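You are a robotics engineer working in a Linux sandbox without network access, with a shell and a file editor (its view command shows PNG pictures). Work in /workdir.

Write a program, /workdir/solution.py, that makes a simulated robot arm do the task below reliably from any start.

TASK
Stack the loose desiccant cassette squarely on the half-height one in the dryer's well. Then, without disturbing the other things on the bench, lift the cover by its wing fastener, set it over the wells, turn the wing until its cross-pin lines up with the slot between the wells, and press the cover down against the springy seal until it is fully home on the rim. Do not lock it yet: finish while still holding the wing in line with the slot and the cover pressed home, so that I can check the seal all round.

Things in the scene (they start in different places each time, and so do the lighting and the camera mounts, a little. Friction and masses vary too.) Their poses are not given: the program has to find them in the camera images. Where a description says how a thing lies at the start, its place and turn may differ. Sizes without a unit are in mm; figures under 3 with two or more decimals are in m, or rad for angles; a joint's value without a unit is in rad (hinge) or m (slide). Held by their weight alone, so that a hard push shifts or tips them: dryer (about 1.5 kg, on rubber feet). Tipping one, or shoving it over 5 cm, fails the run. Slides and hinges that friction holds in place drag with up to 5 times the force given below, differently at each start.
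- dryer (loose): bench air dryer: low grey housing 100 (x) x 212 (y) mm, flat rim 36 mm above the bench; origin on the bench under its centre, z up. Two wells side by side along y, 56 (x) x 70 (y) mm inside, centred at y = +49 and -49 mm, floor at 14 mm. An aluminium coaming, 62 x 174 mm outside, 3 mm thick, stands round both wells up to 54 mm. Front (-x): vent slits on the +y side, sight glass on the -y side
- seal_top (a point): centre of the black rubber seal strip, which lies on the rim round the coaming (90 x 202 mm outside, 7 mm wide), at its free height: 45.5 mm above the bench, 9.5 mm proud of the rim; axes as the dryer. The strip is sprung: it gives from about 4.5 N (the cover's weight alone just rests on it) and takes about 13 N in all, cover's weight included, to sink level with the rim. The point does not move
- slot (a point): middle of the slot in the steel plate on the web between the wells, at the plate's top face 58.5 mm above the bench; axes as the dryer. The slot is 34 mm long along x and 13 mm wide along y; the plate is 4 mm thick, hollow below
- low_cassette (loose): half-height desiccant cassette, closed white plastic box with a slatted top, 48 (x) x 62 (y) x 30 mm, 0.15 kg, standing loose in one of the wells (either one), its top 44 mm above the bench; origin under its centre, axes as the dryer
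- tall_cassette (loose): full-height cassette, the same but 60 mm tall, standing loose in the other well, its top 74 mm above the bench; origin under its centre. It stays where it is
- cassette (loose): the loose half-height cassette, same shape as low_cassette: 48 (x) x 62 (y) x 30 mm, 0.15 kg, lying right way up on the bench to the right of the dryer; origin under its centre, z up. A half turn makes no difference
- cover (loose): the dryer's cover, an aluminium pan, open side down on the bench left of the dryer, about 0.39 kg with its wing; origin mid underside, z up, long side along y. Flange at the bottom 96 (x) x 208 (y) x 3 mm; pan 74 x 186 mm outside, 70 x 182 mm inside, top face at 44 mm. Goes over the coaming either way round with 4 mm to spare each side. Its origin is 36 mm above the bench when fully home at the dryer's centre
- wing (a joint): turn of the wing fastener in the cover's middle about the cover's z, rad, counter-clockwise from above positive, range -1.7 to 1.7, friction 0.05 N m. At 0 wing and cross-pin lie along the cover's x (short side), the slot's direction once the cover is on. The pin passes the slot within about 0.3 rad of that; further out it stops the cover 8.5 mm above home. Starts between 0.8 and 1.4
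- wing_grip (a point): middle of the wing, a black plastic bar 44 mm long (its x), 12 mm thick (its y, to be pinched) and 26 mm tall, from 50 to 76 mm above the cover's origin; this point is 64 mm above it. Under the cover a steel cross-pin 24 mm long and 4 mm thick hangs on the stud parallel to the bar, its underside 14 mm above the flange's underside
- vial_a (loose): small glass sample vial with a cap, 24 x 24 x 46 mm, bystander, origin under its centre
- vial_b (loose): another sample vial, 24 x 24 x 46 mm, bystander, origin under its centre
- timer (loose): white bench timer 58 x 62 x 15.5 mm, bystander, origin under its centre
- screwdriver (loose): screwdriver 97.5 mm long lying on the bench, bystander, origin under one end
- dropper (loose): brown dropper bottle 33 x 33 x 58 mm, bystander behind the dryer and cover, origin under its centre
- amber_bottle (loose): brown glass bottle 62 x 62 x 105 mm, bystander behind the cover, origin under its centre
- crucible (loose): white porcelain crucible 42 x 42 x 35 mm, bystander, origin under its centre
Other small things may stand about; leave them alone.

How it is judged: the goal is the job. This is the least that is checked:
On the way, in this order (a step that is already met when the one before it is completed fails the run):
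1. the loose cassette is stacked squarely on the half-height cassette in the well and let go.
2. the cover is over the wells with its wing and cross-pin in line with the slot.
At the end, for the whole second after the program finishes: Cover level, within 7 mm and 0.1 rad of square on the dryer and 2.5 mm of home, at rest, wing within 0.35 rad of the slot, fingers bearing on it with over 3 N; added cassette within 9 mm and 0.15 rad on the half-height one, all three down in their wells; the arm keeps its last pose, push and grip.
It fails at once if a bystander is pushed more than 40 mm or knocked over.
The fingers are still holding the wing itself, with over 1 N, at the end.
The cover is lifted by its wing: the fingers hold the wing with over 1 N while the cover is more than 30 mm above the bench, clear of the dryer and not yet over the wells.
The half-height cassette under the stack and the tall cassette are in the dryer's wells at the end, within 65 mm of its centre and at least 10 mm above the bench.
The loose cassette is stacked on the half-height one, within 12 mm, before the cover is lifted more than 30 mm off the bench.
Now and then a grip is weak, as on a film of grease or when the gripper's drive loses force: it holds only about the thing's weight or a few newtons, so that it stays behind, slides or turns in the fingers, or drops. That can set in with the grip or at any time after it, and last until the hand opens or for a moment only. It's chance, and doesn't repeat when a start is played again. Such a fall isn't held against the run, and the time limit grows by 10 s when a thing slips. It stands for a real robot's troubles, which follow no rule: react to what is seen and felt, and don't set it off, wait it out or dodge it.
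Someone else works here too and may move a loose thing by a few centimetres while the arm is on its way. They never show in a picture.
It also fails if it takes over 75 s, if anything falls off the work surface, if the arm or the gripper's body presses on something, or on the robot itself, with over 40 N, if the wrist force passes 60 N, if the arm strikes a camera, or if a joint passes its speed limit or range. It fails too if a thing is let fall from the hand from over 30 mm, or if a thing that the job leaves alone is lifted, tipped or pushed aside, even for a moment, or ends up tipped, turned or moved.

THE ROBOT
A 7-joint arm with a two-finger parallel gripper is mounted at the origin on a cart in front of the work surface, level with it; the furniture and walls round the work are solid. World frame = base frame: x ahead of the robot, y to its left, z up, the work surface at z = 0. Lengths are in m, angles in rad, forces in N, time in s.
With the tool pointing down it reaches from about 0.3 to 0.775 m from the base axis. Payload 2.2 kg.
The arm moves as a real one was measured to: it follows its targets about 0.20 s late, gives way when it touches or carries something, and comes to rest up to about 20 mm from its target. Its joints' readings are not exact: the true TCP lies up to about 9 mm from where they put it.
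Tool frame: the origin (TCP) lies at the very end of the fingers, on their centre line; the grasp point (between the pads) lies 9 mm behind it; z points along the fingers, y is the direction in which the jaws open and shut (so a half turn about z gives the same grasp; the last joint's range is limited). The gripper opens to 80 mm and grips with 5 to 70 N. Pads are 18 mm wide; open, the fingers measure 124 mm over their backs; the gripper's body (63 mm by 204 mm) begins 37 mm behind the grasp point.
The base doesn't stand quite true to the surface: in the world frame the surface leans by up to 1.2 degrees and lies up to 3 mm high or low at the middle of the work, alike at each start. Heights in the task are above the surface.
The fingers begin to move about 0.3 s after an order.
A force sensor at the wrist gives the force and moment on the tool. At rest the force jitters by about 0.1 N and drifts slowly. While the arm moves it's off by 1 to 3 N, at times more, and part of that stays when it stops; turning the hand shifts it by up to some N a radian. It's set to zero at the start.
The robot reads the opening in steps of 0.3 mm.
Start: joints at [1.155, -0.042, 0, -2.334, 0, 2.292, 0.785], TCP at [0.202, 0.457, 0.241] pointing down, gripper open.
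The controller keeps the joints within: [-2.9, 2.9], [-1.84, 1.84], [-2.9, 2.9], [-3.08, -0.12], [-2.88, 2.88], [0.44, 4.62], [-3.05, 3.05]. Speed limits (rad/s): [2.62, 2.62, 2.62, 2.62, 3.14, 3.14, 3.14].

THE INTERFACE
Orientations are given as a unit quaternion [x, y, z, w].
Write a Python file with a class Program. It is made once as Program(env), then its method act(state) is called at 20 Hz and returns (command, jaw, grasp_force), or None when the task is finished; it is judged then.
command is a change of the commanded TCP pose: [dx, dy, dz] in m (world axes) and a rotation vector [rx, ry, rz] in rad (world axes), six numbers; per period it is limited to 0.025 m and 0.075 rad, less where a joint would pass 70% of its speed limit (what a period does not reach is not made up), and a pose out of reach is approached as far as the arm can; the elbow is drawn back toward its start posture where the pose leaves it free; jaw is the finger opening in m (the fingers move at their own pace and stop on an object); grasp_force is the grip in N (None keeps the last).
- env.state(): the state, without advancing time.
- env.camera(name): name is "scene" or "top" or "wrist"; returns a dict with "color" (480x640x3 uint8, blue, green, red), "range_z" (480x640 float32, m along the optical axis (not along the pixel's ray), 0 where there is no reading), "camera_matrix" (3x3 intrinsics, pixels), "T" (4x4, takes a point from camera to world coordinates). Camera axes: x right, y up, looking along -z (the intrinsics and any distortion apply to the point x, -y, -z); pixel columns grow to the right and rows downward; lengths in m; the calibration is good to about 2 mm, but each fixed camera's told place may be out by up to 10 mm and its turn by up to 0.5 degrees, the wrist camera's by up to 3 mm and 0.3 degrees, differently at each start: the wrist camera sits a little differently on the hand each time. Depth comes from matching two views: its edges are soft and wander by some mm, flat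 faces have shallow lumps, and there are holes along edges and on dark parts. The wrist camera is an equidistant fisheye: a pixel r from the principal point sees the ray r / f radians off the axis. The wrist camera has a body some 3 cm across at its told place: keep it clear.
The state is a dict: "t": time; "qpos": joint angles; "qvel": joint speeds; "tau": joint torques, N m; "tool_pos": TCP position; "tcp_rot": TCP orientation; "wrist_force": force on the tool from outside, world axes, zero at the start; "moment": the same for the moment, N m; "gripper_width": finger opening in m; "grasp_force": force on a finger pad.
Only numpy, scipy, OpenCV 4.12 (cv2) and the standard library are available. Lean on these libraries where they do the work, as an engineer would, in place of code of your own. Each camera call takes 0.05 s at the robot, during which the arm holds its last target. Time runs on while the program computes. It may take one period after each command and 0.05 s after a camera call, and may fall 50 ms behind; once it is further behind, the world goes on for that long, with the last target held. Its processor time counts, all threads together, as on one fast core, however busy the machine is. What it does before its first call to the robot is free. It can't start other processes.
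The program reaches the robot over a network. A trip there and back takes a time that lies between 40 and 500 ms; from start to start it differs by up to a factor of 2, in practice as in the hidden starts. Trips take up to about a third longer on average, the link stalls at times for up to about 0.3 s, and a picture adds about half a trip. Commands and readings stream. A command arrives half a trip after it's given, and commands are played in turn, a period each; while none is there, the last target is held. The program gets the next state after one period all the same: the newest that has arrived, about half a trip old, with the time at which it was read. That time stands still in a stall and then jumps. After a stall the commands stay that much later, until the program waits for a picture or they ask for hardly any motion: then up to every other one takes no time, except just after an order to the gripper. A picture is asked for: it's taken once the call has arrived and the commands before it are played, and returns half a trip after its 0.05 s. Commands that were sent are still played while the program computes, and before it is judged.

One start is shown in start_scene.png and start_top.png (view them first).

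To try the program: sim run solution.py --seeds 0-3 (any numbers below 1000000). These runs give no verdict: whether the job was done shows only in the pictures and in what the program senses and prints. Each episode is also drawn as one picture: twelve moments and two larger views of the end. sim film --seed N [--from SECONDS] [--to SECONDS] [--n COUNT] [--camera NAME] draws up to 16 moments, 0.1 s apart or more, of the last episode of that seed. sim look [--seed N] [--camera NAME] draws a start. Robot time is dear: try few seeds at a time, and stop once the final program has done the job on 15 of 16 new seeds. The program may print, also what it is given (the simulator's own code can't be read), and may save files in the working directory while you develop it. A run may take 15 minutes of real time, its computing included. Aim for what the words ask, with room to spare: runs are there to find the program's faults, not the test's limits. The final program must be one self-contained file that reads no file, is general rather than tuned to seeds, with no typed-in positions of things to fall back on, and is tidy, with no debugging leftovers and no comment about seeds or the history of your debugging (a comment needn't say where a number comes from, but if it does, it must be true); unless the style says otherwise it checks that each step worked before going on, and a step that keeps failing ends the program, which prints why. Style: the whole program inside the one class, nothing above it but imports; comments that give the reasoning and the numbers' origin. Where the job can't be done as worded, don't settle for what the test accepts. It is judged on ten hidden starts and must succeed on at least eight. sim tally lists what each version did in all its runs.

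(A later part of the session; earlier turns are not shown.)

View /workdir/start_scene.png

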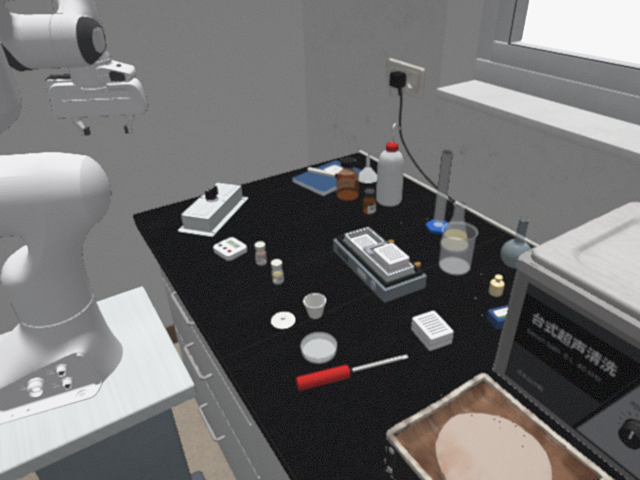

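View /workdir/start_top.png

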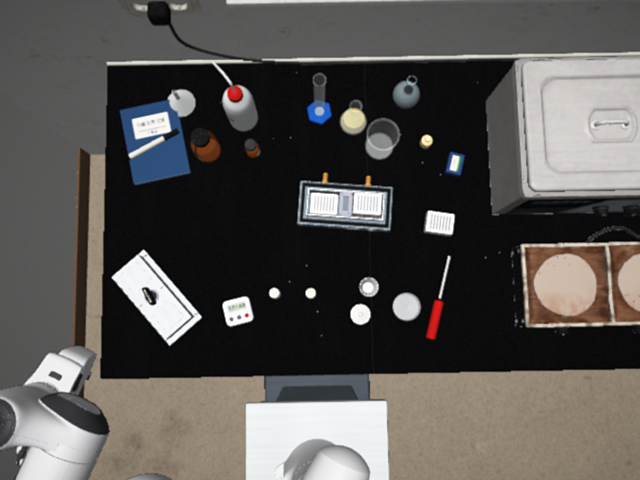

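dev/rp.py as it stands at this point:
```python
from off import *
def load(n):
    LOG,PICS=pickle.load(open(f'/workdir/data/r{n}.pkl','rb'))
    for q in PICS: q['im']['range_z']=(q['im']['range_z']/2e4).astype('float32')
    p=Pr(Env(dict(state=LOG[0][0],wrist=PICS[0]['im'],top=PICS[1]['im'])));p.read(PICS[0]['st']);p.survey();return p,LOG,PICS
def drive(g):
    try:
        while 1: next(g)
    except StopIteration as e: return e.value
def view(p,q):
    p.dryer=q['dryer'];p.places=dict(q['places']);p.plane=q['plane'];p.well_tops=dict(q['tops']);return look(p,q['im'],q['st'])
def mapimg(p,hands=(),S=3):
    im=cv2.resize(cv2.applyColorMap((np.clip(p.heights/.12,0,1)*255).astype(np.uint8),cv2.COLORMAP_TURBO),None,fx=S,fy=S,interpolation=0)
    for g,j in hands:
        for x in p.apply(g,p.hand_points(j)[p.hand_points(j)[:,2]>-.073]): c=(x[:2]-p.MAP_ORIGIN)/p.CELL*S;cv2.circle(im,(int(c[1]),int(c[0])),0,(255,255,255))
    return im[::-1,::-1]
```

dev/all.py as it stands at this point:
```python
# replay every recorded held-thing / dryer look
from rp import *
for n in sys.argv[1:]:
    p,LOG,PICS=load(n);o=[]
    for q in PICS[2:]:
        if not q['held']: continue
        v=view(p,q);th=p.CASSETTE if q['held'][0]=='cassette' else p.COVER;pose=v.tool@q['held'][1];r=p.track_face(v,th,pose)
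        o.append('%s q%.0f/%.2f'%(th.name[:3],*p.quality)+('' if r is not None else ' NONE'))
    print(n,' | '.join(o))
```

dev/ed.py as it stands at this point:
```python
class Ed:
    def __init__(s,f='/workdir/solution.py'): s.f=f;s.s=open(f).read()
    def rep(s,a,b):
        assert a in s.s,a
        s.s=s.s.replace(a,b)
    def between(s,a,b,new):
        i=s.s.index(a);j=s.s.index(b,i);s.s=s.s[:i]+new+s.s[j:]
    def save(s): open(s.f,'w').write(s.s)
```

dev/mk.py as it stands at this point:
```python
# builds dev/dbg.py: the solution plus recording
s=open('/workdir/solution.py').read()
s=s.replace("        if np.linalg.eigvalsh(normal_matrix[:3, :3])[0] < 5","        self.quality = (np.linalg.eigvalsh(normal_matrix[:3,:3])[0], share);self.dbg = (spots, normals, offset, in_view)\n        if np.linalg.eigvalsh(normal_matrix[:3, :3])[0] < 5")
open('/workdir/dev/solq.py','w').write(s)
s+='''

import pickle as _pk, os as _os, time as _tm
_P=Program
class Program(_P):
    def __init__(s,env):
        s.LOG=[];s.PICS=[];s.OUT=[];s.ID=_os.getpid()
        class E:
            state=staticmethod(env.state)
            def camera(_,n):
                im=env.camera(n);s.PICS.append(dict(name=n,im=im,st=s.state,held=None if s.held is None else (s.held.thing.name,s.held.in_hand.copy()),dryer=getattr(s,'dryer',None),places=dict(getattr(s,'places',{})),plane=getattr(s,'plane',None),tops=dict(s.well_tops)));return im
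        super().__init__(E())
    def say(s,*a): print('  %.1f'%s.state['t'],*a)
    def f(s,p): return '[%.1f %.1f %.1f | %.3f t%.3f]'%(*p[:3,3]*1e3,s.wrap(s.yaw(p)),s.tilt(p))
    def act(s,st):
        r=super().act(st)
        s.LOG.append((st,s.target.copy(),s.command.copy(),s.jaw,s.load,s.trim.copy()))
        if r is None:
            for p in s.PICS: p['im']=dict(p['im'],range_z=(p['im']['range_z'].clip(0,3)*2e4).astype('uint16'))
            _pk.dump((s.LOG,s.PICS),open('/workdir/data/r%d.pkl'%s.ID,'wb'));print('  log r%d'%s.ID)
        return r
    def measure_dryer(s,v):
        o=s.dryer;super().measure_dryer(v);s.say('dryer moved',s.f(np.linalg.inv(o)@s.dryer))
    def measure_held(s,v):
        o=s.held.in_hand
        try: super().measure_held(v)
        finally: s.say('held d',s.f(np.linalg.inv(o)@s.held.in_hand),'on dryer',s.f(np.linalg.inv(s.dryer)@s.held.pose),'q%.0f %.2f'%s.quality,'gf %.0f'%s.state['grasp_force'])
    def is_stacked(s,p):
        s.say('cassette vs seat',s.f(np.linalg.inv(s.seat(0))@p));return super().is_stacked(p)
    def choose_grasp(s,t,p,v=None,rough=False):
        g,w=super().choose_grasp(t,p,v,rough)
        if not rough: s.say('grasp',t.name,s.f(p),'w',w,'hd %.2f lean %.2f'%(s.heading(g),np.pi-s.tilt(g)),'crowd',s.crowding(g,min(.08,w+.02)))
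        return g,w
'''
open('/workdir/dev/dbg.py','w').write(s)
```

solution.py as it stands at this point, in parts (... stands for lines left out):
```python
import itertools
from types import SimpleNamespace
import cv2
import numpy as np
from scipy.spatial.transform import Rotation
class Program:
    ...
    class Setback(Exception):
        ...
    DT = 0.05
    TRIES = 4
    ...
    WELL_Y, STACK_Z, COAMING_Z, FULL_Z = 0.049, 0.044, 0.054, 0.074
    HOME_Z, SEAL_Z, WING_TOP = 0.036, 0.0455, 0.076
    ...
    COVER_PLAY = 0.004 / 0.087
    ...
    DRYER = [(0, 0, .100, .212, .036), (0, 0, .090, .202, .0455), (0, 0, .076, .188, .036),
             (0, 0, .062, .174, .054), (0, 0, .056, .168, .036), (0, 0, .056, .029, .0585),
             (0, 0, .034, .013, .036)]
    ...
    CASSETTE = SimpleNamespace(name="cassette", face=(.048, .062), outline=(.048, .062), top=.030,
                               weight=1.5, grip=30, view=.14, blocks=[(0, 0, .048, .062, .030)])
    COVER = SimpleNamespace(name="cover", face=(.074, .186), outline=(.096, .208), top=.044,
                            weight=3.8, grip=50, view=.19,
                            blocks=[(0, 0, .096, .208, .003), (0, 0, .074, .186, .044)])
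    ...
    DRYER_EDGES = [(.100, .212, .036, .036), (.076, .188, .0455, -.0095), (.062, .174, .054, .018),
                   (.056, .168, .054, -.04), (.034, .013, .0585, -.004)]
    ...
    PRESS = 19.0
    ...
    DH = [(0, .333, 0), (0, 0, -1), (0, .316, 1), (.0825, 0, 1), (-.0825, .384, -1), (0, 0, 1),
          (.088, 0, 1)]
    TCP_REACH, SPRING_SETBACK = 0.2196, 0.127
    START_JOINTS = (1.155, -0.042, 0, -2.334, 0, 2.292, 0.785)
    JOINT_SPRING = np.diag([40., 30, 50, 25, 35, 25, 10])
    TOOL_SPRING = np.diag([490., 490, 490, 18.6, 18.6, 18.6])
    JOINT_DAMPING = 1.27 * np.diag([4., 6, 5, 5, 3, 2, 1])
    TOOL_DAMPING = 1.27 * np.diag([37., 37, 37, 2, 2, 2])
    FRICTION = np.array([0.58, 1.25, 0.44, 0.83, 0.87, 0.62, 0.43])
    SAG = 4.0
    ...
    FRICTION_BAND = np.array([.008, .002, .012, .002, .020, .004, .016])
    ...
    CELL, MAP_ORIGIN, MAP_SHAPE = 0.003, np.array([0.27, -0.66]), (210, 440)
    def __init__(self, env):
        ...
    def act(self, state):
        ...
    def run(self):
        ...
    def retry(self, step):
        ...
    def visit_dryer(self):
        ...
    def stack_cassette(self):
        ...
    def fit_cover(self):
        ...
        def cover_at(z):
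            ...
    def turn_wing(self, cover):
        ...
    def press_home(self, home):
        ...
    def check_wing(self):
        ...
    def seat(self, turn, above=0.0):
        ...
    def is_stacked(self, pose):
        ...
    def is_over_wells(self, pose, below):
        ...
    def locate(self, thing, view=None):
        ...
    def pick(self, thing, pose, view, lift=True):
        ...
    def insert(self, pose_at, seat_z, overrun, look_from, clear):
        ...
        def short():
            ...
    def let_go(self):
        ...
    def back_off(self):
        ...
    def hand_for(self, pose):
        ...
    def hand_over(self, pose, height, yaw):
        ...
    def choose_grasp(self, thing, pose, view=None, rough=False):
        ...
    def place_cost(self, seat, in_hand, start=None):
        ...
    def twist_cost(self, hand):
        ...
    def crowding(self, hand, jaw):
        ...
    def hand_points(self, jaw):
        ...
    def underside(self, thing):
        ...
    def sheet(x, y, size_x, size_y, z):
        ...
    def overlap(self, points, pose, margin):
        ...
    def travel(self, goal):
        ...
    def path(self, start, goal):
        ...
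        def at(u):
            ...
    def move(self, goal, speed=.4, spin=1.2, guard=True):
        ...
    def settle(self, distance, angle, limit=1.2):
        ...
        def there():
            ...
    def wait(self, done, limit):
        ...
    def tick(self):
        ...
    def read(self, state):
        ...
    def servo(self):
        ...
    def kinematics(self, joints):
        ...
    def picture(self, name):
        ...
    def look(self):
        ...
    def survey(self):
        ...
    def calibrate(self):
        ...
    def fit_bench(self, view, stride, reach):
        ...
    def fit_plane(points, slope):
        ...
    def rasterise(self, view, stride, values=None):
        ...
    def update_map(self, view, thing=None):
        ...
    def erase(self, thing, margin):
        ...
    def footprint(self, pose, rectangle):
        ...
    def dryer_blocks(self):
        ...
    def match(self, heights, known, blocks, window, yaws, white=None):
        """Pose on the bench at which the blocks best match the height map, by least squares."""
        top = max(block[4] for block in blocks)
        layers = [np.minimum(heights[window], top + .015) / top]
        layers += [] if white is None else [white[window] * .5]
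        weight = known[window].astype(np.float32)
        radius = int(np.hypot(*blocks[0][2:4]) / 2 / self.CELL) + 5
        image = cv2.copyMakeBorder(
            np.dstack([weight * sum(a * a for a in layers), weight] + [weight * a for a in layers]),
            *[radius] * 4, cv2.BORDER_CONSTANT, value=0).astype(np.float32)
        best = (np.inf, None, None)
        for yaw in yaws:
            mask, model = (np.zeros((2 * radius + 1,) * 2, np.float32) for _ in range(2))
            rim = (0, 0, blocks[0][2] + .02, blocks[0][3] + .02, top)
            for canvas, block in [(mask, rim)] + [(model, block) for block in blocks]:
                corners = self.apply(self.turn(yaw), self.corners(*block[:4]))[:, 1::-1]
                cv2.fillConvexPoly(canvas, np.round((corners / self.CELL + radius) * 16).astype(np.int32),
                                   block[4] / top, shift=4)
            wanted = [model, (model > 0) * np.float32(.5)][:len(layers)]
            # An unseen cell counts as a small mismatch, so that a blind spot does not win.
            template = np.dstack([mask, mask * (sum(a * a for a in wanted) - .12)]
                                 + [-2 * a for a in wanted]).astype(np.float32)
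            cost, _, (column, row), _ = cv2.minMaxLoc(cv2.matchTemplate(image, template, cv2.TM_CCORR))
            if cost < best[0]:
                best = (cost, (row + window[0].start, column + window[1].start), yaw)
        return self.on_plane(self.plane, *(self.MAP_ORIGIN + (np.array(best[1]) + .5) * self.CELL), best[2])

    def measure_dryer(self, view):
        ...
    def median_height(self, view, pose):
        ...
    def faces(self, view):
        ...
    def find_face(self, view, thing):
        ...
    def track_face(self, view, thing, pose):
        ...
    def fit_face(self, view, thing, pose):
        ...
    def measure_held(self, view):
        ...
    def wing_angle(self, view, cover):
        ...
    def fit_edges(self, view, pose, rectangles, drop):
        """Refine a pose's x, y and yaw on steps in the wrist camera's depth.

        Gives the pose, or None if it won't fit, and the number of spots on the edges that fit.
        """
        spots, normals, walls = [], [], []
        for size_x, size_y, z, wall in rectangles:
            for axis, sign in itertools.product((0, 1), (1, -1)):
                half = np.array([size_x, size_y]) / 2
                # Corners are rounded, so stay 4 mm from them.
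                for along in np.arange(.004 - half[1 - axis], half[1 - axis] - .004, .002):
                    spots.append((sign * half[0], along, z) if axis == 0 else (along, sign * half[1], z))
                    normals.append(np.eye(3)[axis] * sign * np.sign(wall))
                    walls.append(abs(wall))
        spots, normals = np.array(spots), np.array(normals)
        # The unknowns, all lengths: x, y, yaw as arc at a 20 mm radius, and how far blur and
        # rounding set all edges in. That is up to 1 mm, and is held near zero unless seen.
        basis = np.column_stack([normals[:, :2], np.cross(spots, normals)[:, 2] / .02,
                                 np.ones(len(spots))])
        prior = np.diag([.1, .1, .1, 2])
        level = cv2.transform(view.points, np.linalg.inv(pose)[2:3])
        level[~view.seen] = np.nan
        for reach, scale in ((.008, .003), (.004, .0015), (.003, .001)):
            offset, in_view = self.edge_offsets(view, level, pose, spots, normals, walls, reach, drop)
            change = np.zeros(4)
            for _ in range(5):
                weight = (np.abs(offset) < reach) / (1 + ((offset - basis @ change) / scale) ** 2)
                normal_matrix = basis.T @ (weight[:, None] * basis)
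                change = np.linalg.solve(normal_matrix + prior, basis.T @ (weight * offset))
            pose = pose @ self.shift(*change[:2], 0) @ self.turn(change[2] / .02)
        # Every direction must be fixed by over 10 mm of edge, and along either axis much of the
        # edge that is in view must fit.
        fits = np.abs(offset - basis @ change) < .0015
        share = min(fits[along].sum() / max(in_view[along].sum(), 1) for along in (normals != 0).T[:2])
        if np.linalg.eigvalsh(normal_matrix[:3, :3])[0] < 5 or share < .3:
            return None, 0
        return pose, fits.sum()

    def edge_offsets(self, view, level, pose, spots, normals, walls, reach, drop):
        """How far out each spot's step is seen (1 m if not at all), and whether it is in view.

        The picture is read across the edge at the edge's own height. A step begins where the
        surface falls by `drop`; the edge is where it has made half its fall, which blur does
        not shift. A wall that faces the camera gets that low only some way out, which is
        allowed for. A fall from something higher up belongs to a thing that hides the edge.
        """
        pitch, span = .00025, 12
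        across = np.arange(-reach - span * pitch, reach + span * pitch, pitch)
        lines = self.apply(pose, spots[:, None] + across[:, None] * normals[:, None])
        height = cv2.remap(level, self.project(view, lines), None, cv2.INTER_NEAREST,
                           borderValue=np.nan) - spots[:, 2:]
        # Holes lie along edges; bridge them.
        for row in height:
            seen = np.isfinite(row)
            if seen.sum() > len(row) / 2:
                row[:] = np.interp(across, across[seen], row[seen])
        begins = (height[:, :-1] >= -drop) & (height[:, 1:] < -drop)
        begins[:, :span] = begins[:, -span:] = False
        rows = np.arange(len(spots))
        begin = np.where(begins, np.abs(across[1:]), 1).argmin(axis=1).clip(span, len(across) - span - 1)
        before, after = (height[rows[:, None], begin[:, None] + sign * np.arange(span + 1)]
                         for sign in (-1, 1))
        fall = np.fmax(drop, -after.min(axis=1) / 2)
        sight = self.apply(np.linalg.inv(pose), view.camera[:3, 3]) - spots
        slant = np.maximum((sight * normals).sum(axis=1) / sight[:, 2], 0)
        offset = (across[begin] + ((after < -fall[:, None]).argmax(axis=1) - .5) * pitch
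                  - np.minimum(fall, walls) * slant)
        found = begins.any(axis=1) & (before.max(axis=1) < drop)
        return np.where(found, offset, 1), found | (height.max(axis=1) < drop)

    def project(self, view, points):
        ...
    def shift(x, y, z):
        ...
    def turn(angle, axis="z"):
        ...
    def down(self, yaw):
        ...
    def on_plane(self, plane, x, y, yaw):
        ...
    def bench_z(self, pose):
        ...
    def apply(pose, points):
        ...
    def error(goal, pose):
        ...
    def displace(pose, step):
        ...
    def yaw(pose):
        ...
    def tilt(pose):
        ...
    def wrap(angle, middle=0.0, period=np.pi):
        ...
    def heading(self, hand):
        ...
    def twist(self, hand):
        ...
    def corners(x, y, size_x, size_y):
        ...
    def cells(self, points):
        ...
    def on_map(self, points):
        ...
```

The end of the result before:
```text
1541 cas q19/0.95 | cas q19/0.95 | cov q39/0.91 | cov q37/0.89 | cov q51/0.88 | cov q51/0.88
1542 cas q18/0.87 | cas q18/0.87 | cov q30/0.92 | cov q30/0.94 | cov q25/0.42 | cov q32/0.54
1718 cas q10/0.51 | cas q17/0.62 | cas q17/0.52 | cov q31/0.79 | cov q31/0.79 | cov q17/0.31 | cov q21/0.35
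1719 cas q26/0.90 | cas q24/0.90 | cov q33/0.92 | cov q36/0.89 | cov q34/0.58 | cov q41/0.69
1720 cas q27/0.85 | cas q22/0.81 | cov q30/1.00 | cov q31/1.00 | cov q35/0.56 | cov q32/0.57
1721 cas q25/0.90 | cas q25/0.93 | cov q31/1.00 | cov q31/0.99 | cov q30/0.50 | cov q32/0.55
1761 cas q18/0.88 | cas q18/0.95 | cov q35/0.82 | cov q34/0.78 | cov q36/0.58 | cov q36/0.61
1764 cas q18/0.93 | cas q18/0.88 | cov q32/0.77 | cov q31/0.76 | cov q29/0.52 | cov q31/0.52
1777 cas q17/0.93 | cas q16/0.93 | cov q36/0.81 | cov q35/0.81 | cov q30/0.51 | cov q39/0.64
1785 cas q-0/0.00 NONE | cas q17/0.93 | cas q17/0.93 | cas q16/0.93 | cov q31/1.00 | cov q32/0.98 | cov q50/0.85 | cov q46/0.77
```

```bash
cd /workdir; cat > dev/t4.py <<'E'
from rp import *
for n,ks in ((1718,(-2,5)),(1542,(-2,))):
  p,LOG,PICS=load(n)
  for k in ks:
    q=PICS[k];v=view(p,q);th=p.CASSETTE if q['held'][0]=='cassette' else p.COVER;r=p.track_face(v,th,v.tool@q['held'][1])
    sp,nn,o,iv=p.dbg;print(n,k,p.quality)
    for ax in (0,1):
        for sg in (1,-1):
            m=nn[:,ax]==sg;print('  ',ax,sg,' '.join('%.1f'%(x*1e3) if x<1 else ('_' if i else 'x') for x,i in list(zip(o[m],iv[m]))[::2]))
    L=p.apply(np.linalg.inv(r),v.points[v.sure]);L=L[(abs(L[:,2]-th.top)<.004)]
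    f=np.array(th.face)/2-.004
    print(np.array([[np.median(L[(abs(L[:,0]-x)<.003)&(abs(L[:,1]-y)<.003),2]-th.top)*1e3 for y in np.linspace(-f[1],f[1],7)] for x in np.linspace(-f[0],f[0],3)]))
E
python3 dev/t4.py 2>/dev/null
```

```text
1718 -2 (np.float64(16.912109671988922), np.float64(0.3064516129032258))
   0 1 -5.3 -2.6 -1.2 -1.0 -1.1 -1.2 -1.6 -1.6 -1.4 -1.1 -0.8 -1.4 -1.1 -1.4 -1.4 -0.8 -1.3 -1.2 -0.7 -1.2 -0.9 -1.4 -1.4 -1.4 -1.0 -1.8 -1.0 -1.3 -1.0 -1.0 -1.1 -1.9 -1.4 -1.2 -1.2 -1.1 -0.6 -0.8 -1.2 -1.3 -1.4 -0.9 -0.8 -1.0 -16.7
   0 -1 _ -0.9 _ -0.6 _ -0.9 _ _ -1.1 -1.1 -0.6 -0.4 -0.9 x x x x x x x x x x x x x x x x x x x x x x x -1.1 -0.6 -1.1 -0.9 -0.6 -1.1 -0.1 _ -1.4
   1 1 -1.4 _ _ _ _ _ _ -1.4 _ _ x -1.6 _ _ x -0.9 -0.6
   1 -1 _ _ _ _ _ _ -1.1 _ _ _ _ -1.4 -0.9 _ _ -1.1 _
[[-1.  -0.9  nan  nan  nan -0.9 -0.9]
 [-0.7  0.3 -0.1  nan -0.2  0.3 -0.6]
 [-0.6 -0.3 -0.4 -0.1 -0.4 -0.3 -0.5]]
1718 5 (np.float64(10.421042924104615), np.float64(0.5098039215686274))
   0 1 -1.6 -1.6 -1.1 -1.4 -1.4 -1.4 -1.9 -1.9 -1.6 -2.4 -1.1 -1.9 -2.9 -1.9
   0 -1 _ _ _ _ _ -1.4 _ _ _ -1.6 _ _ _ _
   1 1 -1.1 -0.9 -1.4 x -1.4 -2.1 x x x x
   1 -1 _ -1.4 -1.4 -1.4 -1.4 -1.6 x x x x
[[-0.4 -0.5 -0.1 -0.6 -0.1 -0.1 -0.4]
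 [ 0.1  0.1 -0.2  0.1 -0.1  0.  -0.3]
 [-0.4 -0.5 -0.5 -0.7 -0.5 -0.6 -0.6]]
1542 -2 (np.float64(25.0304349927042), np.float64(0.42424242424242425))
   0 1 -0.6 _ -0.4 -0.9 -0.9 _ _ _ -0.1 -0.6 x x x x x x x x x x x x x x x x x x x x x x -2.1 -2.9 _ -0.9 -0.6 -0.9 -1.1 -1.4 -0.9 -1.1 _ -0.6 _
   0 -1 -19.0 -10.6 -1.7 -1.0 -1.0 -1.0 -1.0 -1.0 -1.6 -1.4 -1.2 -1.1 -1.1 -1.1 -1.5 -1.3 -0.7 -1.2 -1.1 -0.9 -1.3 -0.8 -1.6 -0.9 -0.6 -1.4 -1.3 -0.8 -0.9 -1.4 -1.6 -1.3 -1.3 -1.1 -0.9 -0.7 -1.6 -0.8 -1.2 -0.5 -1.8 -1.1 -0.7 -0.8 -17.0
   1 1 -1.1 -1.1 -1.1 -1.4 _ -1.4 -1.4 _ _ _ -2.4 -1.4 _ _ _ _ _
   1 -1 -1.4 -1.4 -1.1 -0.9 _ -1.6 _ _ _ _ _ _ _ _ -0.9 -1.1 _
[[-0.5 -0.3 -0.4 -0.1 -0.4 -0.4 -0.5]
 [-0.5  0.5  0.   nan -0.   0.3 -0.7]
 [-1.  -0.9  nan  nan  nan -0.9 -1.1]]
```

```bash
cd /workdir; sed -i 's/((.008, .003), (.004, .0015), (.003, .001))/((.008, .003), (.006, .0015), (.006, .001))/; s/pitch, span = .00025, 12/pitch, span = .00025, 16/' solution.py; python3 dev/mk.py; python3 dev/all.py 1541 1542 1718 1719 1720 1721 1761 1764 1777 1785; python3 dev/t4.py 2>/dev/null | head -14
cat > dev/all2.py <<'E'
from rp import *
for n in sys.argv[1:]:
    p,LOG,PICS=load(n);o=[]
    for i,q in enumerate(PICS[2:-1],2):
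        if not q['held'] or np.allclose(q['dryer'],PICS[i+1]['dryer']): continue
        v=view(p,q);ref=PICS[i+1]['dryer'];row=[]
        for d in ([0,0,0],[.03,0,.1],[-.025,.01,-.1],[0,.03,0],[.01,-.03,.15],[.008,.008,0],[-.01,0,0]):
            p.dryer=ref@p.shift(-d[0],-d[1],0)@p.turn(d[2])
            try: p.measure_dryer(v);e=np.linalg.inv(ref)@p.dryer;row.append('%.1f,%.1f,%.0f'%(e[0,3]*1e3,e[1,3]*1e3,p.yaw(e)*1e3))
            except p.Setback: row.append('FAIL')
        print(n,q['held'][0][:3],' | '.join(row))
E
OMP_NUM_THREADS=1 python3 dev/all2.py 1541 1542 1718 1719 1720 1721 1761 1764 1777 1785
```

```text
1541 cas q19/0.95 | cas q19/0.97 | cov q41/0.90 | cov q41/0.89 | cov q56/0.94 | cov q53/0.94
1542 cas q20/0.78 | cas q19/0.74 | cov q31/0.90 | cov q24/0.72 | cov q57/0.95 | cov q55/0.95
1718 cas q16/0.92 | cas q18/0.81 | cas q17/0.75 | cov q38/0.89 | cov q38/0.87 | cov q54/0.94 | cov q50/0.94
1719 cas q27/0.90 | cas q25/0.90 | cov q34/0.92 | cov q36/0.89 | cov q56/0.94 | cov q57/0.94
1720 cas q27/1.00 | cas q23/0.93 | cov q30/1.00 | cov q31/0.99 | cov q55/0.96 | cov q55/0.96
1721 cas q26/0.93 | cas q26/0.94 | cov q31/1.00 | cov q31/0.99 | cov q53/0.95 | cov q56/0.95
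1761 cas q17/0.90 | cas q18/0.95 | cov q40/0.90 | cov q39/0.89 | cov q56/0.93 | cov q55/0.94
1764 cas q20/0.91 | cas q19/0.91 | cov q39/0.90 | cov q40/0.89 | cov q57/0.94 | cov q56/0.94
1777 cas q18/0.93 | cas q18/0.93 | cov q41/0.93 | cov q40/0.88 | cov q56/0.95 | cov q57/0.94
1785 cas q0/0.00 NONE | cas q17/0.93 | cas q18/0.93 | cas q17/0.95 | cov q31/1.00 | cov q26/0.85 | cov q56/0.94 | cov q55/0.94
1718 -2 (np.float64(53.62496703134094), np.float64(0.9411764705882353))
   0 1 -18.2 -13.3 -1.6 -1.4 -0.8 -1.7 -1.7 -1.0 -1.5 -0.9 -1.2 -1.5 -1.0 -1.3 -1.1 -0.8 -1.2 -0.8 -0.8 -1.2 -1.1 -1.1 -1.4 -1.5 -1.1 -1.6 -1.1 -0.8 -1.0 -0.5 -1.3 -1.5 -1.6 -1.4 -1.2 -1.2 -0.9 -0.9 -1.4 -1.2 -1.2 -0.9 -0.9 -9.7 -16.9
   0 -1 _ -0.9 -1.6 -0.6 -1.4 -1.1 -1.9 -1.6 -1.1 -1.1 -0.4 -0.6 -0.6 x x x x x x x x x x x x x x x x x x x x x -2.1 -1.6 -1.1 -0.6 -0.9 -1.1 -0.6 -0.6 -0.1 -1.4 -1.6
   1 1 -1.1 -2.4 -2.1 -1.9 -1.1 -1.6 -1.1 -1.4 -1.4 -1.9 -1.4 -1.6 -1.6 -1.4 -1.6 -0.9 -0.6
   1 -1 -2.6 -2.6 -2.4 -2.1 -2.1 -1.1 -1.1 -1.1 -1.4 -1.6 -1.6 -1.1 -0.6 -1.4 -1.6 -0.9 -2.1
[[-1.  -0.9  nan  nan  nan -0.9 -1. ]
 [-0.7  0.3 -0.1  nan -0.2  0.3 -0.7]
 [-0.6 -0.4 -0.4 -0.2 -0.4 -0.3 -0.5]]
1718 5 (np.float64(15.525976927797084), np.float64(0.9230769230769231))
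   0 1 -1.8 -2.6 -1.9 -2.3 -1.8 -2.2 -0.9 -2.6 -1.1 -1.6 -1.4 -2.1 -1.4 -2.1
   0 -1 -1.6 -2.6 -2.9 -2.4 -2.6 -0.9 -2.6 -2.4 -1.4 -1.1 -2.1 -1.9 -1.1 -2.4
   1 1 -0.9 -0.9 -1.4 -1.6 -1.4 -2.1 x x x x
   1 -1 -1.6 -1.4 -1.4 -1.1 -1.1 -1.6 x x x x
[[-0.3 -0.5 -0.1 -0.3  0.  -0.  -0.4]
1541 cas 0.2,0.2,-2 | 0.2,0.2,-2 | 0.2,0.1,-2 | 0.2,0.1,-2 | 0.2,0.2,-2 | 0.2,0.1,-2 | 0.2,0.1,-2
1541 cov 0.0,0.0,1 | 0.0,-0.0,1 | 0.0,0.0,1 | 0.0,0.0,1 | 0.0,-0.0,1 | 0.0,0.0,1 | 0.0,0.0,1
1542 cas 0.0,0.1,1 | 0.0,0.1,1 | 0.0,0.1,1 | 0.0,0.1,1 | 0.0,0.1,1 | 0.0,0.1,1 | 0.0,0.1,1
1542 cov 0.1,0.0,-1 | 0.1,0.0,-1 | 0.1,0.0,-1 | 0.1,0.0,-1 | 0.1,0.0,-1 | 0.1,0.0,-1 | 0.1,0.0,-1
1718 cas -0.0,0.1,-1 | FAIL | FAIL | FAIL | FAIL | -0.5,-0.1,-4 | 0.4,0.1,-4
1718 cov 0.0,0.0,-0 | 0.0,0.0,-0 | -0.0,0.0,-0 | 0.0,0.0,-0 | 0.0,0.0,-0 | 0.0,-0.0,-1 | 0.0,0.0,-0
1719 cas -0.1,-0.0,-1 | -0.1,-0.0,-1 | -0.1,-0.0,-1 | -0.1,-0.0,-1 | -0.1,-0.0,-1 | -0.1,-0.0,-1 | -0.1,-0.0,-1
1719 cov -0.1,-0.0,1 | FAIL | FAIL | FAIL | FAIL | -0.0,-0.0,1 | FAIL
1720 cov 0.1,0.1,1 | 0.1,0.1,1 | 0.1,0.1,1 | 0.1,0.1,1 | 0.1,0.1,1 | 0.1,0.1,1 | 0.1,0.1,1
1721 cas 0.0,-0.1,-1 | 0.0,-0.0,-1 | 0.0,-0.0,-1 | 0.0,-0.1,-1 | 0.0,-0.0,-1 | 0.0,-0.1,-1 | 0.0,-0.1,-1
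1721 cov -0.0,0.0,0 | FAIL | FAIL | FAIL | FAIL | FAIL | FAIL
1761 cas -0.1,-0.1,-1 | -0.1,-0.0,-1 | -0.1,-0.0,-1 | -0.1,-0.1,-1 | -0.1,-0.0,-1 | -0.1,-0.1,-1 | -0.1,-0.1,-1
1761 cov 0.1,0.0,0 | 0.1,0.0,0 | 0.1,0.0,0 | 0.1,0.0,0 | 0.1,0.0,0 | 0.1,0.1,0 | 0.1,0.0,0
1764 cas 0.0,0.1,-0 | -0.0,0.1,-0 | -0.0,0.1,-0 | 0.0,0.1,-0 | -0.0,0.1,-0 | 0.0,0.1,-0 | 0.0,0.1,-0
1764 cov 0.1,0.1,1 | 0.1,0.1,1 | 0.1,0.1,1 | 0.1,0.1,1 | 0.1,0.1,1 | 0.0,0.1,0 | 0.1,0.1,1
1777 cas -0.1,-0.0,-2 | -0.1,-0.1,-1 | -0.1,-0.0,-1 | -0.1,-0.0,-1 | -0.1,-0.1,-1 | -0.1,-0.0,-1 | -0.1,-0.0,-1
1777 cov -0.1,-0.1,1 | -0.1,-0.0,1 | -0.1,-0.0,1 | -0.1,-0.0,1 | -0.1,-0.0,1 | -0.1,-0.0,1 | -0.1,-0.0,1
1785 cas 0.0,-0.0,0 | 0.0,-0.0,0 | 0.0,-0.0,0 | 0.0,-0.0,0 | 0.0,-0.0,0 | -0.0,-0.0,0 | 0.0,-0.0,0
1785 cov 0.1,0.0,0 | FAIL | FAIL | FAIL | FAIL | 0.2,0.0,-1 | 0.1,0.1,0
```

```bash
cd /workdir; cat > dev/t5.py <<'E'
from rp import *
ims=[]
for n,k in ((1718,9),(1719,-3),(1721,-3)):
    p,LOG,PICS=load(n);q=PICS[k];v=view(p,q);ref=PICS[k+1]['dryer']
    h,_,kn=p.rasterise(v,2);kn&=h<.078;reach=55;w=tuple(slice(max(c-reach,0),c+reach) for c in p.cells(ref[None,:3,3])[0])
    m=p.match(h,kn,p.dryer_blocks(),w,p.yaw(ref)+np.arange(-.25,.26,.05));print(xyz(np.linalg.inv(ref)@m),p.well_tops)
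    c=cv2.applyColorMap((np.clip(h/.1,0,1)*255).astype(np.uint8),cv2.COLORMAP_TURBO);c[~kn]=255
    ims.append(np.vstack([q['im']['color'],cv2.resize(c[w][::-1,::-1],(640,640),interpolation=0)]))
cv2.imwrite('pics/a.png',np.hstack(ims))
E
python3 dev/t5.py
```

View /workdir/pics/a.png

```text
[  0.7 -10.6   0.   -0.1] {1: np.float64(0.0740841744027912), -1: np.float64(0.044246082084095084)}
[8.2 0.  0.  0.1] {1: 0.074, -1: np.float64(0.07437327327989215)}
[11.7  2.3  0.   0.1] {1: np.float64(0.07432096120816911), -1: 0.074}
```

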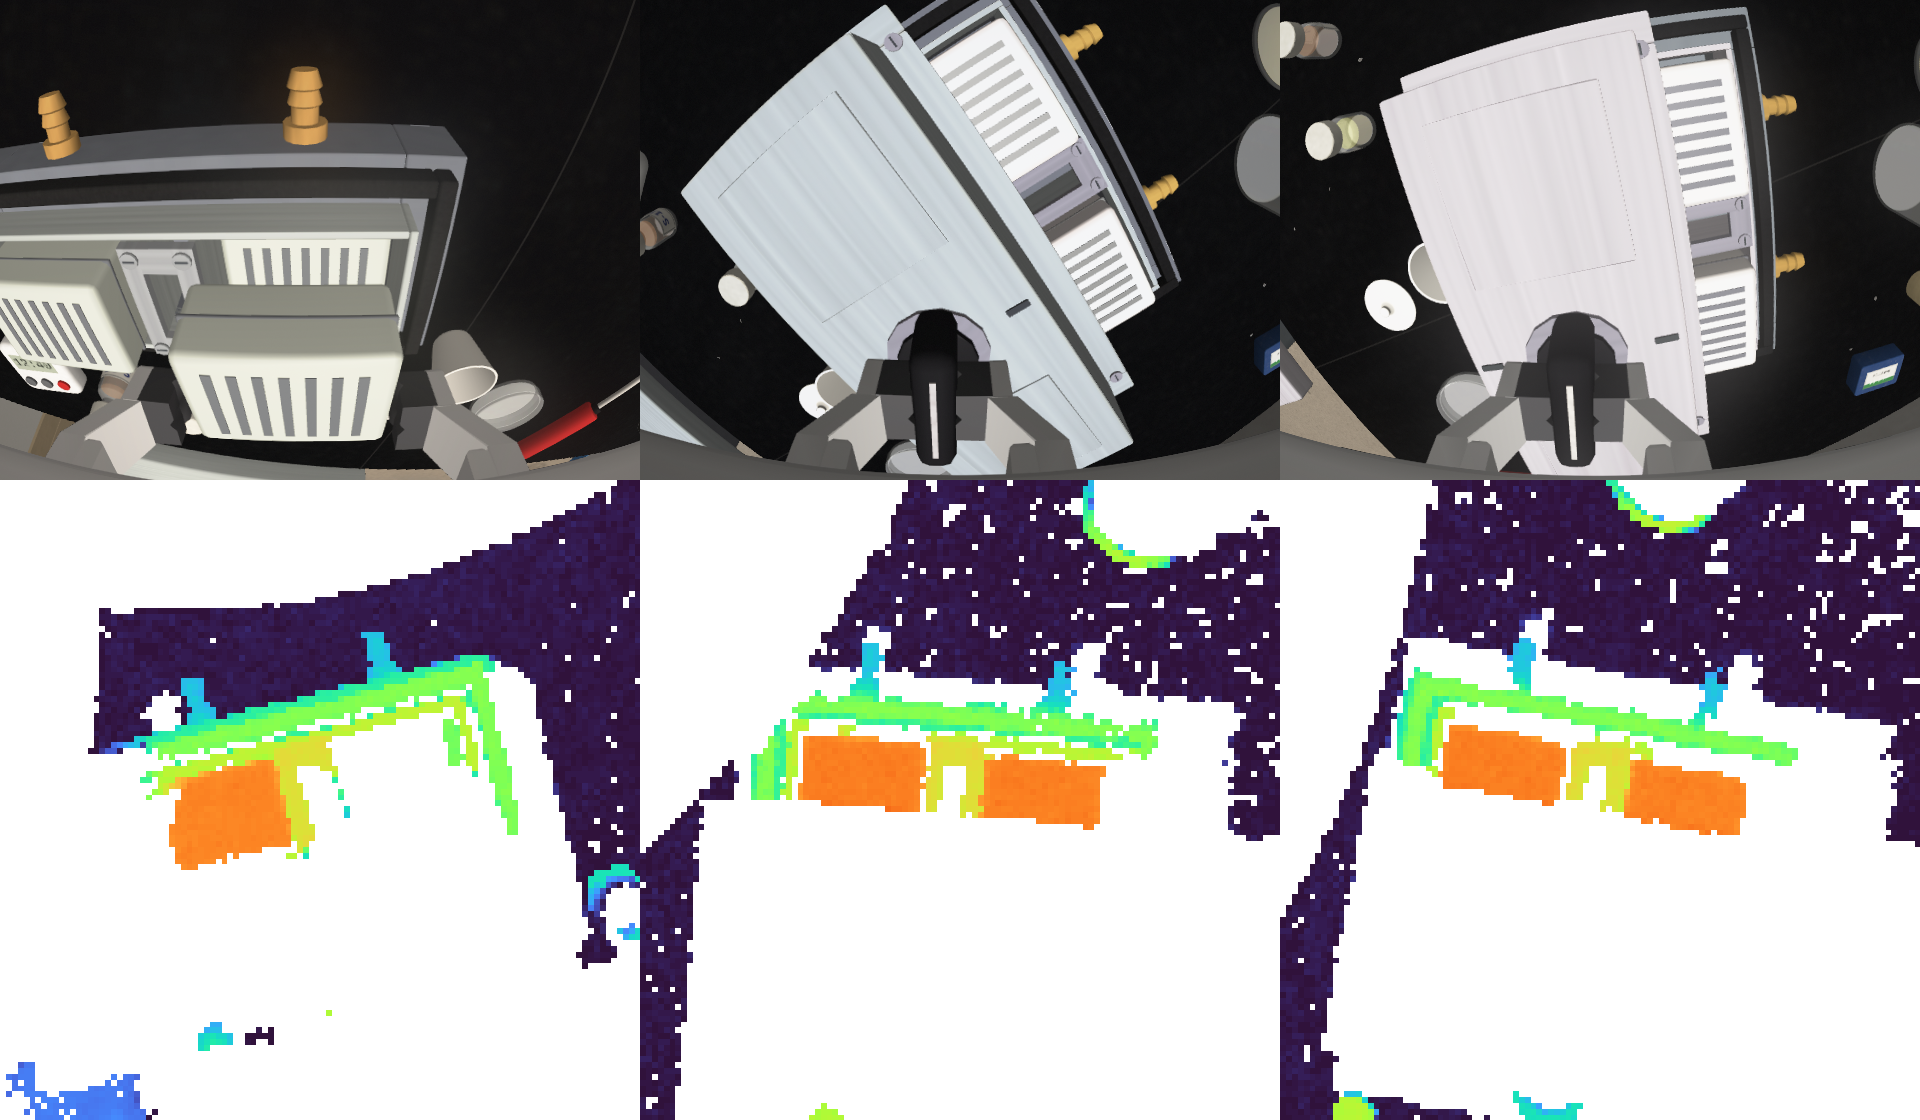

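```bash
cd /workdir; cat > dev/e1.py <<'E'
from ed import Ed
e=Ed()
e.rep("""        image = cv2.copyMakeBorder(
            np.dstack([weight * sum(a * a for a in layers), weight] + [weight * a for a in layers]),
""","""        # The squared difference is multiplied out, so that unseen cells can be left out of one
        # correlation. Each raised cell covered earns a little, or a blind spot would win.
        own = sum(a * a for a in layers) - .1 * (heights[window] > .02)
        image = cv2.copyMakeBorder(
            np.dstack([weight * own, weight] + [weight * a for a in layers]),
""")
e.between("            # An unseen cell counts","            cost, _, (column","""            template = np.dstack([mask, sum(a * a for a in wanted)]
                                 + [-2 * a for a in wanted]).astype(np.float32)
""")
e.save()
E
python3 dev/e1.py; python3 dev/mk.py; OMP_NUM_THREADS=1 python3 dev/all2.py 1541 1542 1718 1719 1720 1721 1761 1764 1777 1785 | grep -c FAIL;  OMP_NUM_THREADS=1 python3 dev/all2.py 1718 1719 1721 1785; python3 dev/off.py 2>&1| head -6
cat > dev/inj.py <<'E'
# fault injection on top of dbg.py: usage inj.py out thing trigger
import sys
s=open('/workdir/dev/dbg.py').read()
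s+='''
_Q=Program
class Program(_Q):
    n=0;fired=False
    def act(s,st):
        h=s.held
        if h is not None and not s.fired and h.thing.name==%r:
            rel=np.linalg.inv(s.dryer)@s.tool@h.in_hand;x,y,z=rel[:3,3]
            if %s: s.fired=True;s.n=7;s.w=h.width;s.say('INJECT drop at',s.f(rel))
        r=super().act(st)
        if r is not None and s.n>0:
            s.n-=1;return r[0],s.w+.012,r[2]
        return r
'''%(sys.argv[2],sys.argv[3])
open('/workdir/dev/'+sys.argv[1],'w').write(s)
E
python3 dev/inj.py i1.py cassette "z>.06"; python3 dev/inj.py i2.py cover "abs(y)<.03"; sim run dev/i1.py --seeds 10-11; sim run dev/i2.py --seeds 12-13
```

```text
0
1718 cas -0.0,0.1,-1 | -0.0,0.1,-1 | -0.0,0.1,-1 | -0.0,0.1,-1 | -0.0,0.1,-1 | -0.0,0.1,-1 | -0.0,0.1,-1
1718 cov -0.0,0.0,-0 | -0.0,0.0,0 | -0.0,-0.0,-0 | -0.0,0.0,-0 | -0.0,0.0,0 | 0.0,-0.0,-1 | -0.0,0.0,-0
1719 cas -0.1,-0.0,-1 | -0.1,-0.0,-1 | -0.1,-0.0,-1 | -0.1,-0.0,-1 | -0.1,-0.0,-1 | -0.1,-0.0,-1 | -0.1,-0.0,-1
1719 cov -0.1,-0.0,1 | -0.1,-0.0,1 | -0.1,-0.0,1 | -0.1,-0.0,1 | -0.1,-0.0,1 | -0.0,-0.0,1 | -0.1,-0.0,1
1721 cas 0.0,-0.1,-1 | 0.0,-0.0,-1 | 0.0,-0.0,-1 | 0.0,-0.1,-1 | 0.0,-0.0,-1 | 0.0,-0.1,-1 | 0.0,-0.1,-1
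1721 cov -0.0,0.0,0 | -0.0,0.0,0 | -0.0,-0.0,0 | -0.0,0.0,0 | -0.0,0.0,0 | -0.0,0.0,0 | -0.0,0.0,0
1785 cas 0.0,-0.0,0 | 0.0,-0.0,-0 | 0.0,-0.0,-0 | 0.0,-0.0,-0 | 0.0,-0.0,-0 | -0.0,-0.0,0 | 0.0,-0.0,-0
1785 cov 0.1,0.0,0 | 0.1,0.0,0 | 0.1,0.0,0 | 0.1,0.0,-0 | 0.1,0.0,0 | 0.1,0.0,-0 | 0.1,0.1,0
1.22 [481.5  46.5  -4.8 200. ] [589.5 346.5  -8.8  -0. ] [ 502.5 -337.5   -0.7 1300. ] [ 84.3   8.8 -91.5]
1.02 [ 628.5  -46.5    3.3 -300. ] [502.5 349.5  -2.2 259.9] [ 412.5 -382.5   10.  2600. ] [ 85.4   5.5 -91.9]
1.02 [ 562.5  -64.5    7.5 -200. ] [ 565.5  262.5    2.6 2730. ] [ 526.5 -280.5   10.8   -0. ] [ 85.7   6.4 -92.5]
1.02 [ 592.5 -160.5    9.    -0.1] [ 469.5  283.5   -0.6 2210.1] [ 466.5 -340.5   14.4  649.9] [ 83.3   6.6 -91.2]
1.06 [ 562.5 -112.5   -7.  -200. ] [ 598.5  136.5  -11.3 2600. ] [ 463.5 -385.5   -1.9 1690.1] [ 83.1   6.6 -94.6]
1.04 [ 589.5  -55.5   -1.1 -100. ] [517.5 277.5  -6.6  -0. ] [ 517.5 -319.5    3.8 2990. ] [ 81.6   5.9 -94. ]
seed 10: ran (54.77 s, 1.03 s of it while the program computed)
  peaks (forces smoothed over 0.04 s; joint_speed as a share of its limit): {'wrist_N': 21.77, 'joint_speed': 0.34}
  printed:
      4.1 dryer moved [6.2 -3.9 9.3 | 0.045 t0.012]
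      6.3 cassette vs seat [-13.9 -146.4 -44.1 | -0.228 t0.004]
      6.3 grasp cassette [508.9 -296.3 13.5 | -0.384 t0.019] w 0.048 hd 1.19 lean 0.02 crowd 0
      13.2 held d [-0.6 -1.2 -0.1 | 0.002 t0.005] on dryer [-12.4 -194.6 22.9 | -0.242 t0.006] q27 0.88 gf 30
      14.5 INJECT drop at [-11.5 -196.3 63.3 | -0.239 t0.006]
    15.3 s, stack_cassette: the cassette slipped from the fingers
      16.3 cassette vs seat [16.0 -168.3 -43.1 | 0.004 t0.010]
      16.3 grasp cassette [535.1 -322.6 15.0 | -0.152 t0.028] w 0.048 hd 1.42 lean 0.03 crowd 0
      22.1 held d [-0.8 -1.2 -0.0 | 0.002 t0.003] on dryer [17.2 -216.9 22.4 | 0.001 t0.005] q25 0.84 gf 30
      24.6 held d [0.0 0.1 0.0 | -0.003 t0.001] on dryer [-1.3 -45.9 70.0 | -0.005 t0.008] q24 0.88 gf 30
      24.6 dryer moved [-0.4 -0.4 0.0 | 0.001 t0.004]
      29.4 cassette vs seat [-1.0 -3.1 0.5 | -0.003 t0.001]
      31.9 grasp cover [480.1 292.9 3.9 | 0.423 t0.024] w 0.012 hd 1.75 lean 0.02 crowd 0
      37.7 held d [0.8 0.8 -0.2 | 0.005 t0.004] on dryer [-132.3 385.6 26.5 | 0.585 t0.009] q31 1.00 gf 50
      41.2 held d [-0.0 0.1 0.0 | -0.002 t0.001] on dryer [-56.6 -0.9 89.4 | 0.006 t0.006] q32 1.00 gf 50
      41.2 dryer moved [0.8 1.3 0.0 | -0.001 t0.001]
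      49.4 held d [-0.4 -0.0 0.2 | -0.008 t0.013] on dryer [-0.5 0.8 47.3 | -0.004 t0.011] q56 0.96 gf 50
      52.8 held d [0.1 0.1 0.2 | 0.000 t0.004] on dryer [-0.5 0.7 37.0 | -0.003 t0.010] q58 0.95 gf 50
    Cover 0.3 mm above home, pressed with 20.3 N.
    Done at 53.3 s: cover held home, wing in line with the slot.
      log r2049
seed 11: ran (51.67 s, 1.07 s of it while the program computed)
  peaks (forces smoothed over 0.04 s; joint_speed as a share of its limit): {'wrist_N': 21.78, 'joint_speed': 0.49}
  printed:
      4.1 dryer moved [15.2 3.8 -0.5 | 0.084 t0.012]
      6.8 cassette vs seat [-104.9 -330.0 -46.1 | -0.248 t0.003]
      6.8 grasp cassette [436.5 -371.4 14.7 | -0.464 t0.031] w 0.048 hd 1.11 lean 0.03 crowd 0
      11.9 held d [-0.3 -0.1 0.1 | -0.002 t0.004] on dryer [-102.4 -280.9 21.2 | -0.231 t0.008] q18 0.95 gf 30
      13.0 INJECT drop at [-101.2 -282.1 66.6 | -0.232 t0.006]
    13.7 s, stack_cassette: the cassette slipped from the fingers
      14.9 cassette vs seat [-133.8 -274.2 -45.7 | -0.026 t0.003]
      14.9 grasp cassette [420.3 -310.7 13.4 | -0.242 t0.032] w 0.062 hd -0.24 lean 0.03 crowd 0
      21.2 held d [-0.7 0.7 0.2 | -0.007 t0.001] on dryer [-131.1 -224.3 21.5 | -0.022 t0.001] q28 0.94 gf 30
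      24.5 held d [0.2 -0.1 -0.1 | 0.000 t0.002] on dryer [-1.5 49.0 65.5 | -0.001 t0.007] q24 0.97 gf 30
      24.5 dryer moved [1.6 0.3 1.7 | -0.002 t0.003]
      28.4 cassette vs seat [0.3 -2.8 0.5 | -0.000 t0.001]
      31.1 grasp cover [567.9 180.6 5.3 | 0.374 t0.029] w 0.012 hd 1.28 lean 0.03 crowd 0
      36.2 held d [0.7 0.6 -0.0 | -0.003 t0.000] on dryer [-97.2 287.7 25.3 | 0.583 t0.010] q40 0.88 gf 50
      39.0 held d [0.1 -0.0 0.0 | 0.005 t0.001] on dryer [-57.5 -1.8 90.4 | 0.010 t0.005] q39 0.86 gf 50
      39.0 dryer moved [-0.0 0.6 -1.0 | -0.002 t0.002]
      46.4 held d [-0.7 -0.5 0.1 | -0.004 t0.014] on dryer [-0.6 1.2 47.3 | -0.007 t0.012] q56 0.95 gf 50
      49.8 held d [-0.1 0.1 0.2 | -0.007 t0.002] on dryer [-1.0 1.3 37.2 | -0.009 t0.015] q57 0.95 gf 50
    Cover 0.4 mm above home, pressed with 19.8 N.
    Done at 50.2 s: cover held home, wing in line with the slot.
      log r2050
seed 10 drawn, picture: /workdir/pics/film_22_10.png
seed 11 drawn, picture: /workdir/pics/film_22_11.png
2 run
seed 12: ran (44.53 s, 1.02 s of it while the program computed)
  peaks (forces smoothed over 0.04 s; joint_speed as a share of its limit): {'wrist_N': 6.12, 'joint_speed': 0.49}
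  printed:
      3.8 dryer moved [7.2 -4.8 9.3 | 0.058 t0.009]
      6.8 cassette vs seat [-44.3 -263.5 -44.5 | 0.126 t0.011]
      6.8 grasp cassette [471.6 -346.6 15.5 | -0.016 t0.029] w 0.048 hd 1.56 lean 0.03 crowd 6
      11.8 held d [-0.4 -0.3 -0.2 | -0.008 t0.002] on dryer [-42.4 -311.8 20.3 | 0.126 t0.004] q25 0.95 gf 30
      14.4 held d [0.2 0.1 -0.0 | 0.008 t0.002] on dryer [-1.6 -46.9 66.9 | 0.006 t0.006] q25 0.93 gf 30
      14.4 dryer moved [-0.6 -0.8 -0.5 | -0.002 t0.004]
      17.8 cassette vs seat [-1.1 -3.5 0.3 | -0.001 t0.004]
      19.8 grasp cover [549.7 249.4 5.7 | 0.134 t0.024] w 0.012 hd 1.51 lean 0.02 crowd 0
      25.1 held d [0.5 0.8 -0.4 | 0.001 t0.004] on dryer [-50.4 291.3 25.8 | 0.280 t0.010] q31 1.00 gf 50
      27.6 INJECT drop at [-55.7 28.9 94.1 | 0.034 t0.009]
      27.9 held d [-0.0 -0.0 0.0 | 0.000 t0.001] on dryer [-56.9 -1.5 92.3 | 0.003 t0.006] q31 1.00 gf 50
      27.9 dryer moved [0.3 0.7 0.5 | -0.001 t0.001]
    28.3 s, fit_cover: the cover slipped from the fingers
    32.0 s, fit_cover: the cover is not to be seen lying right way up
    37.2 s, fit_cover: the cover is not to be seen lying right way up
    42.3 s, fit_cover: the cover is not to be seen lying right way up
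    Stopped at 43.1 s: fit_cover failed 4 times, last because the cover is not to be seen lying right way up
      log r2084
seed 13: ran (46.15 s, 1.01 s of it while the program computed)
  peaks (forces smoothed over 0.04 s; joint_speed as a share of its limit): {'wrist_N': 4.95, 'joint_speed': 0.37}; upsets: ['cassette was moved 32 mm at 5.1 s']
  printed:
      3.8 dryer moved [-10.5 -6.5 8.8 | 0.000 t0.012]
      5.9 cassette vs seat [-97.0 -260.9 -46.0 | 0.138 t0.003]
      5.9 grasp cassette [469.0 -350.3 15.8 | 0.038 t0.029] w 0.048 hd 1.61 lean 0.03 crowd 1
      12.3 held d [0.2 0.4 -0.4 | 0.002 t0.003] on dryer [-96.9 -309.8 20.0 | 0.134 t0.002] q28 0.93 gf 30
      15.1 held d [-0.1 -0.1 0.0 | 0.009 t0.002] on dryer [-0.6 -47.8 66.4 | 0.010 t0.005] q30 0.90 gf 30
      15.1 dryer moved [-0.3 0.1 -0.5 | -0.003 t0.004]
      19.1 cassette vs seat [-0.3 -2.3 0.3 | -0.008 t0.003]
      21.4 grasp cover [494.3 288.7 5.2 | -0.161 t0.022] w 0.012 hd 1.12 lean 0.02 crowd 0
      26.8 held d [-1.0 -0.3 -0.6 | 0.010 t0.003] on dryer [-135.5 329.0 24.3 | -0.050 t0.010] q32 1.00 gf 50
      29.7 INJECT drop at [-68.7 26.6 92.6 | -0.002 t0.007]
      29.9 held d [0.1 -0.1 0.0 | -0.002 t0.000] on dryer [-56.3 -1.5 89.2 | 0.001 t0.002] q30 0.97 gf 50
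      29.9 dryer moved [1.0 1.3 0.7 | 0.001 t0.001]
    30.4 s, fit_cover: the cover slipped from the fingers
    34.0 s, fit_cover: the cover is not to be seen lying right way up
    38.9 s, fit_cover: the cover is not to be seen lying right way up
    43.8 s, fit_cover: the cover is not to be seen lying right way up
    Stopped at 44.7 s: fit_cover failed 4 times, last because the cover is not to be seen lying right way up
      log r2085
seed 12 drawn, picture: /workdir/pics/film_24_12.png
seed 13 drawn, picture: /workdir/pics/film_24_13.png
2 run
```

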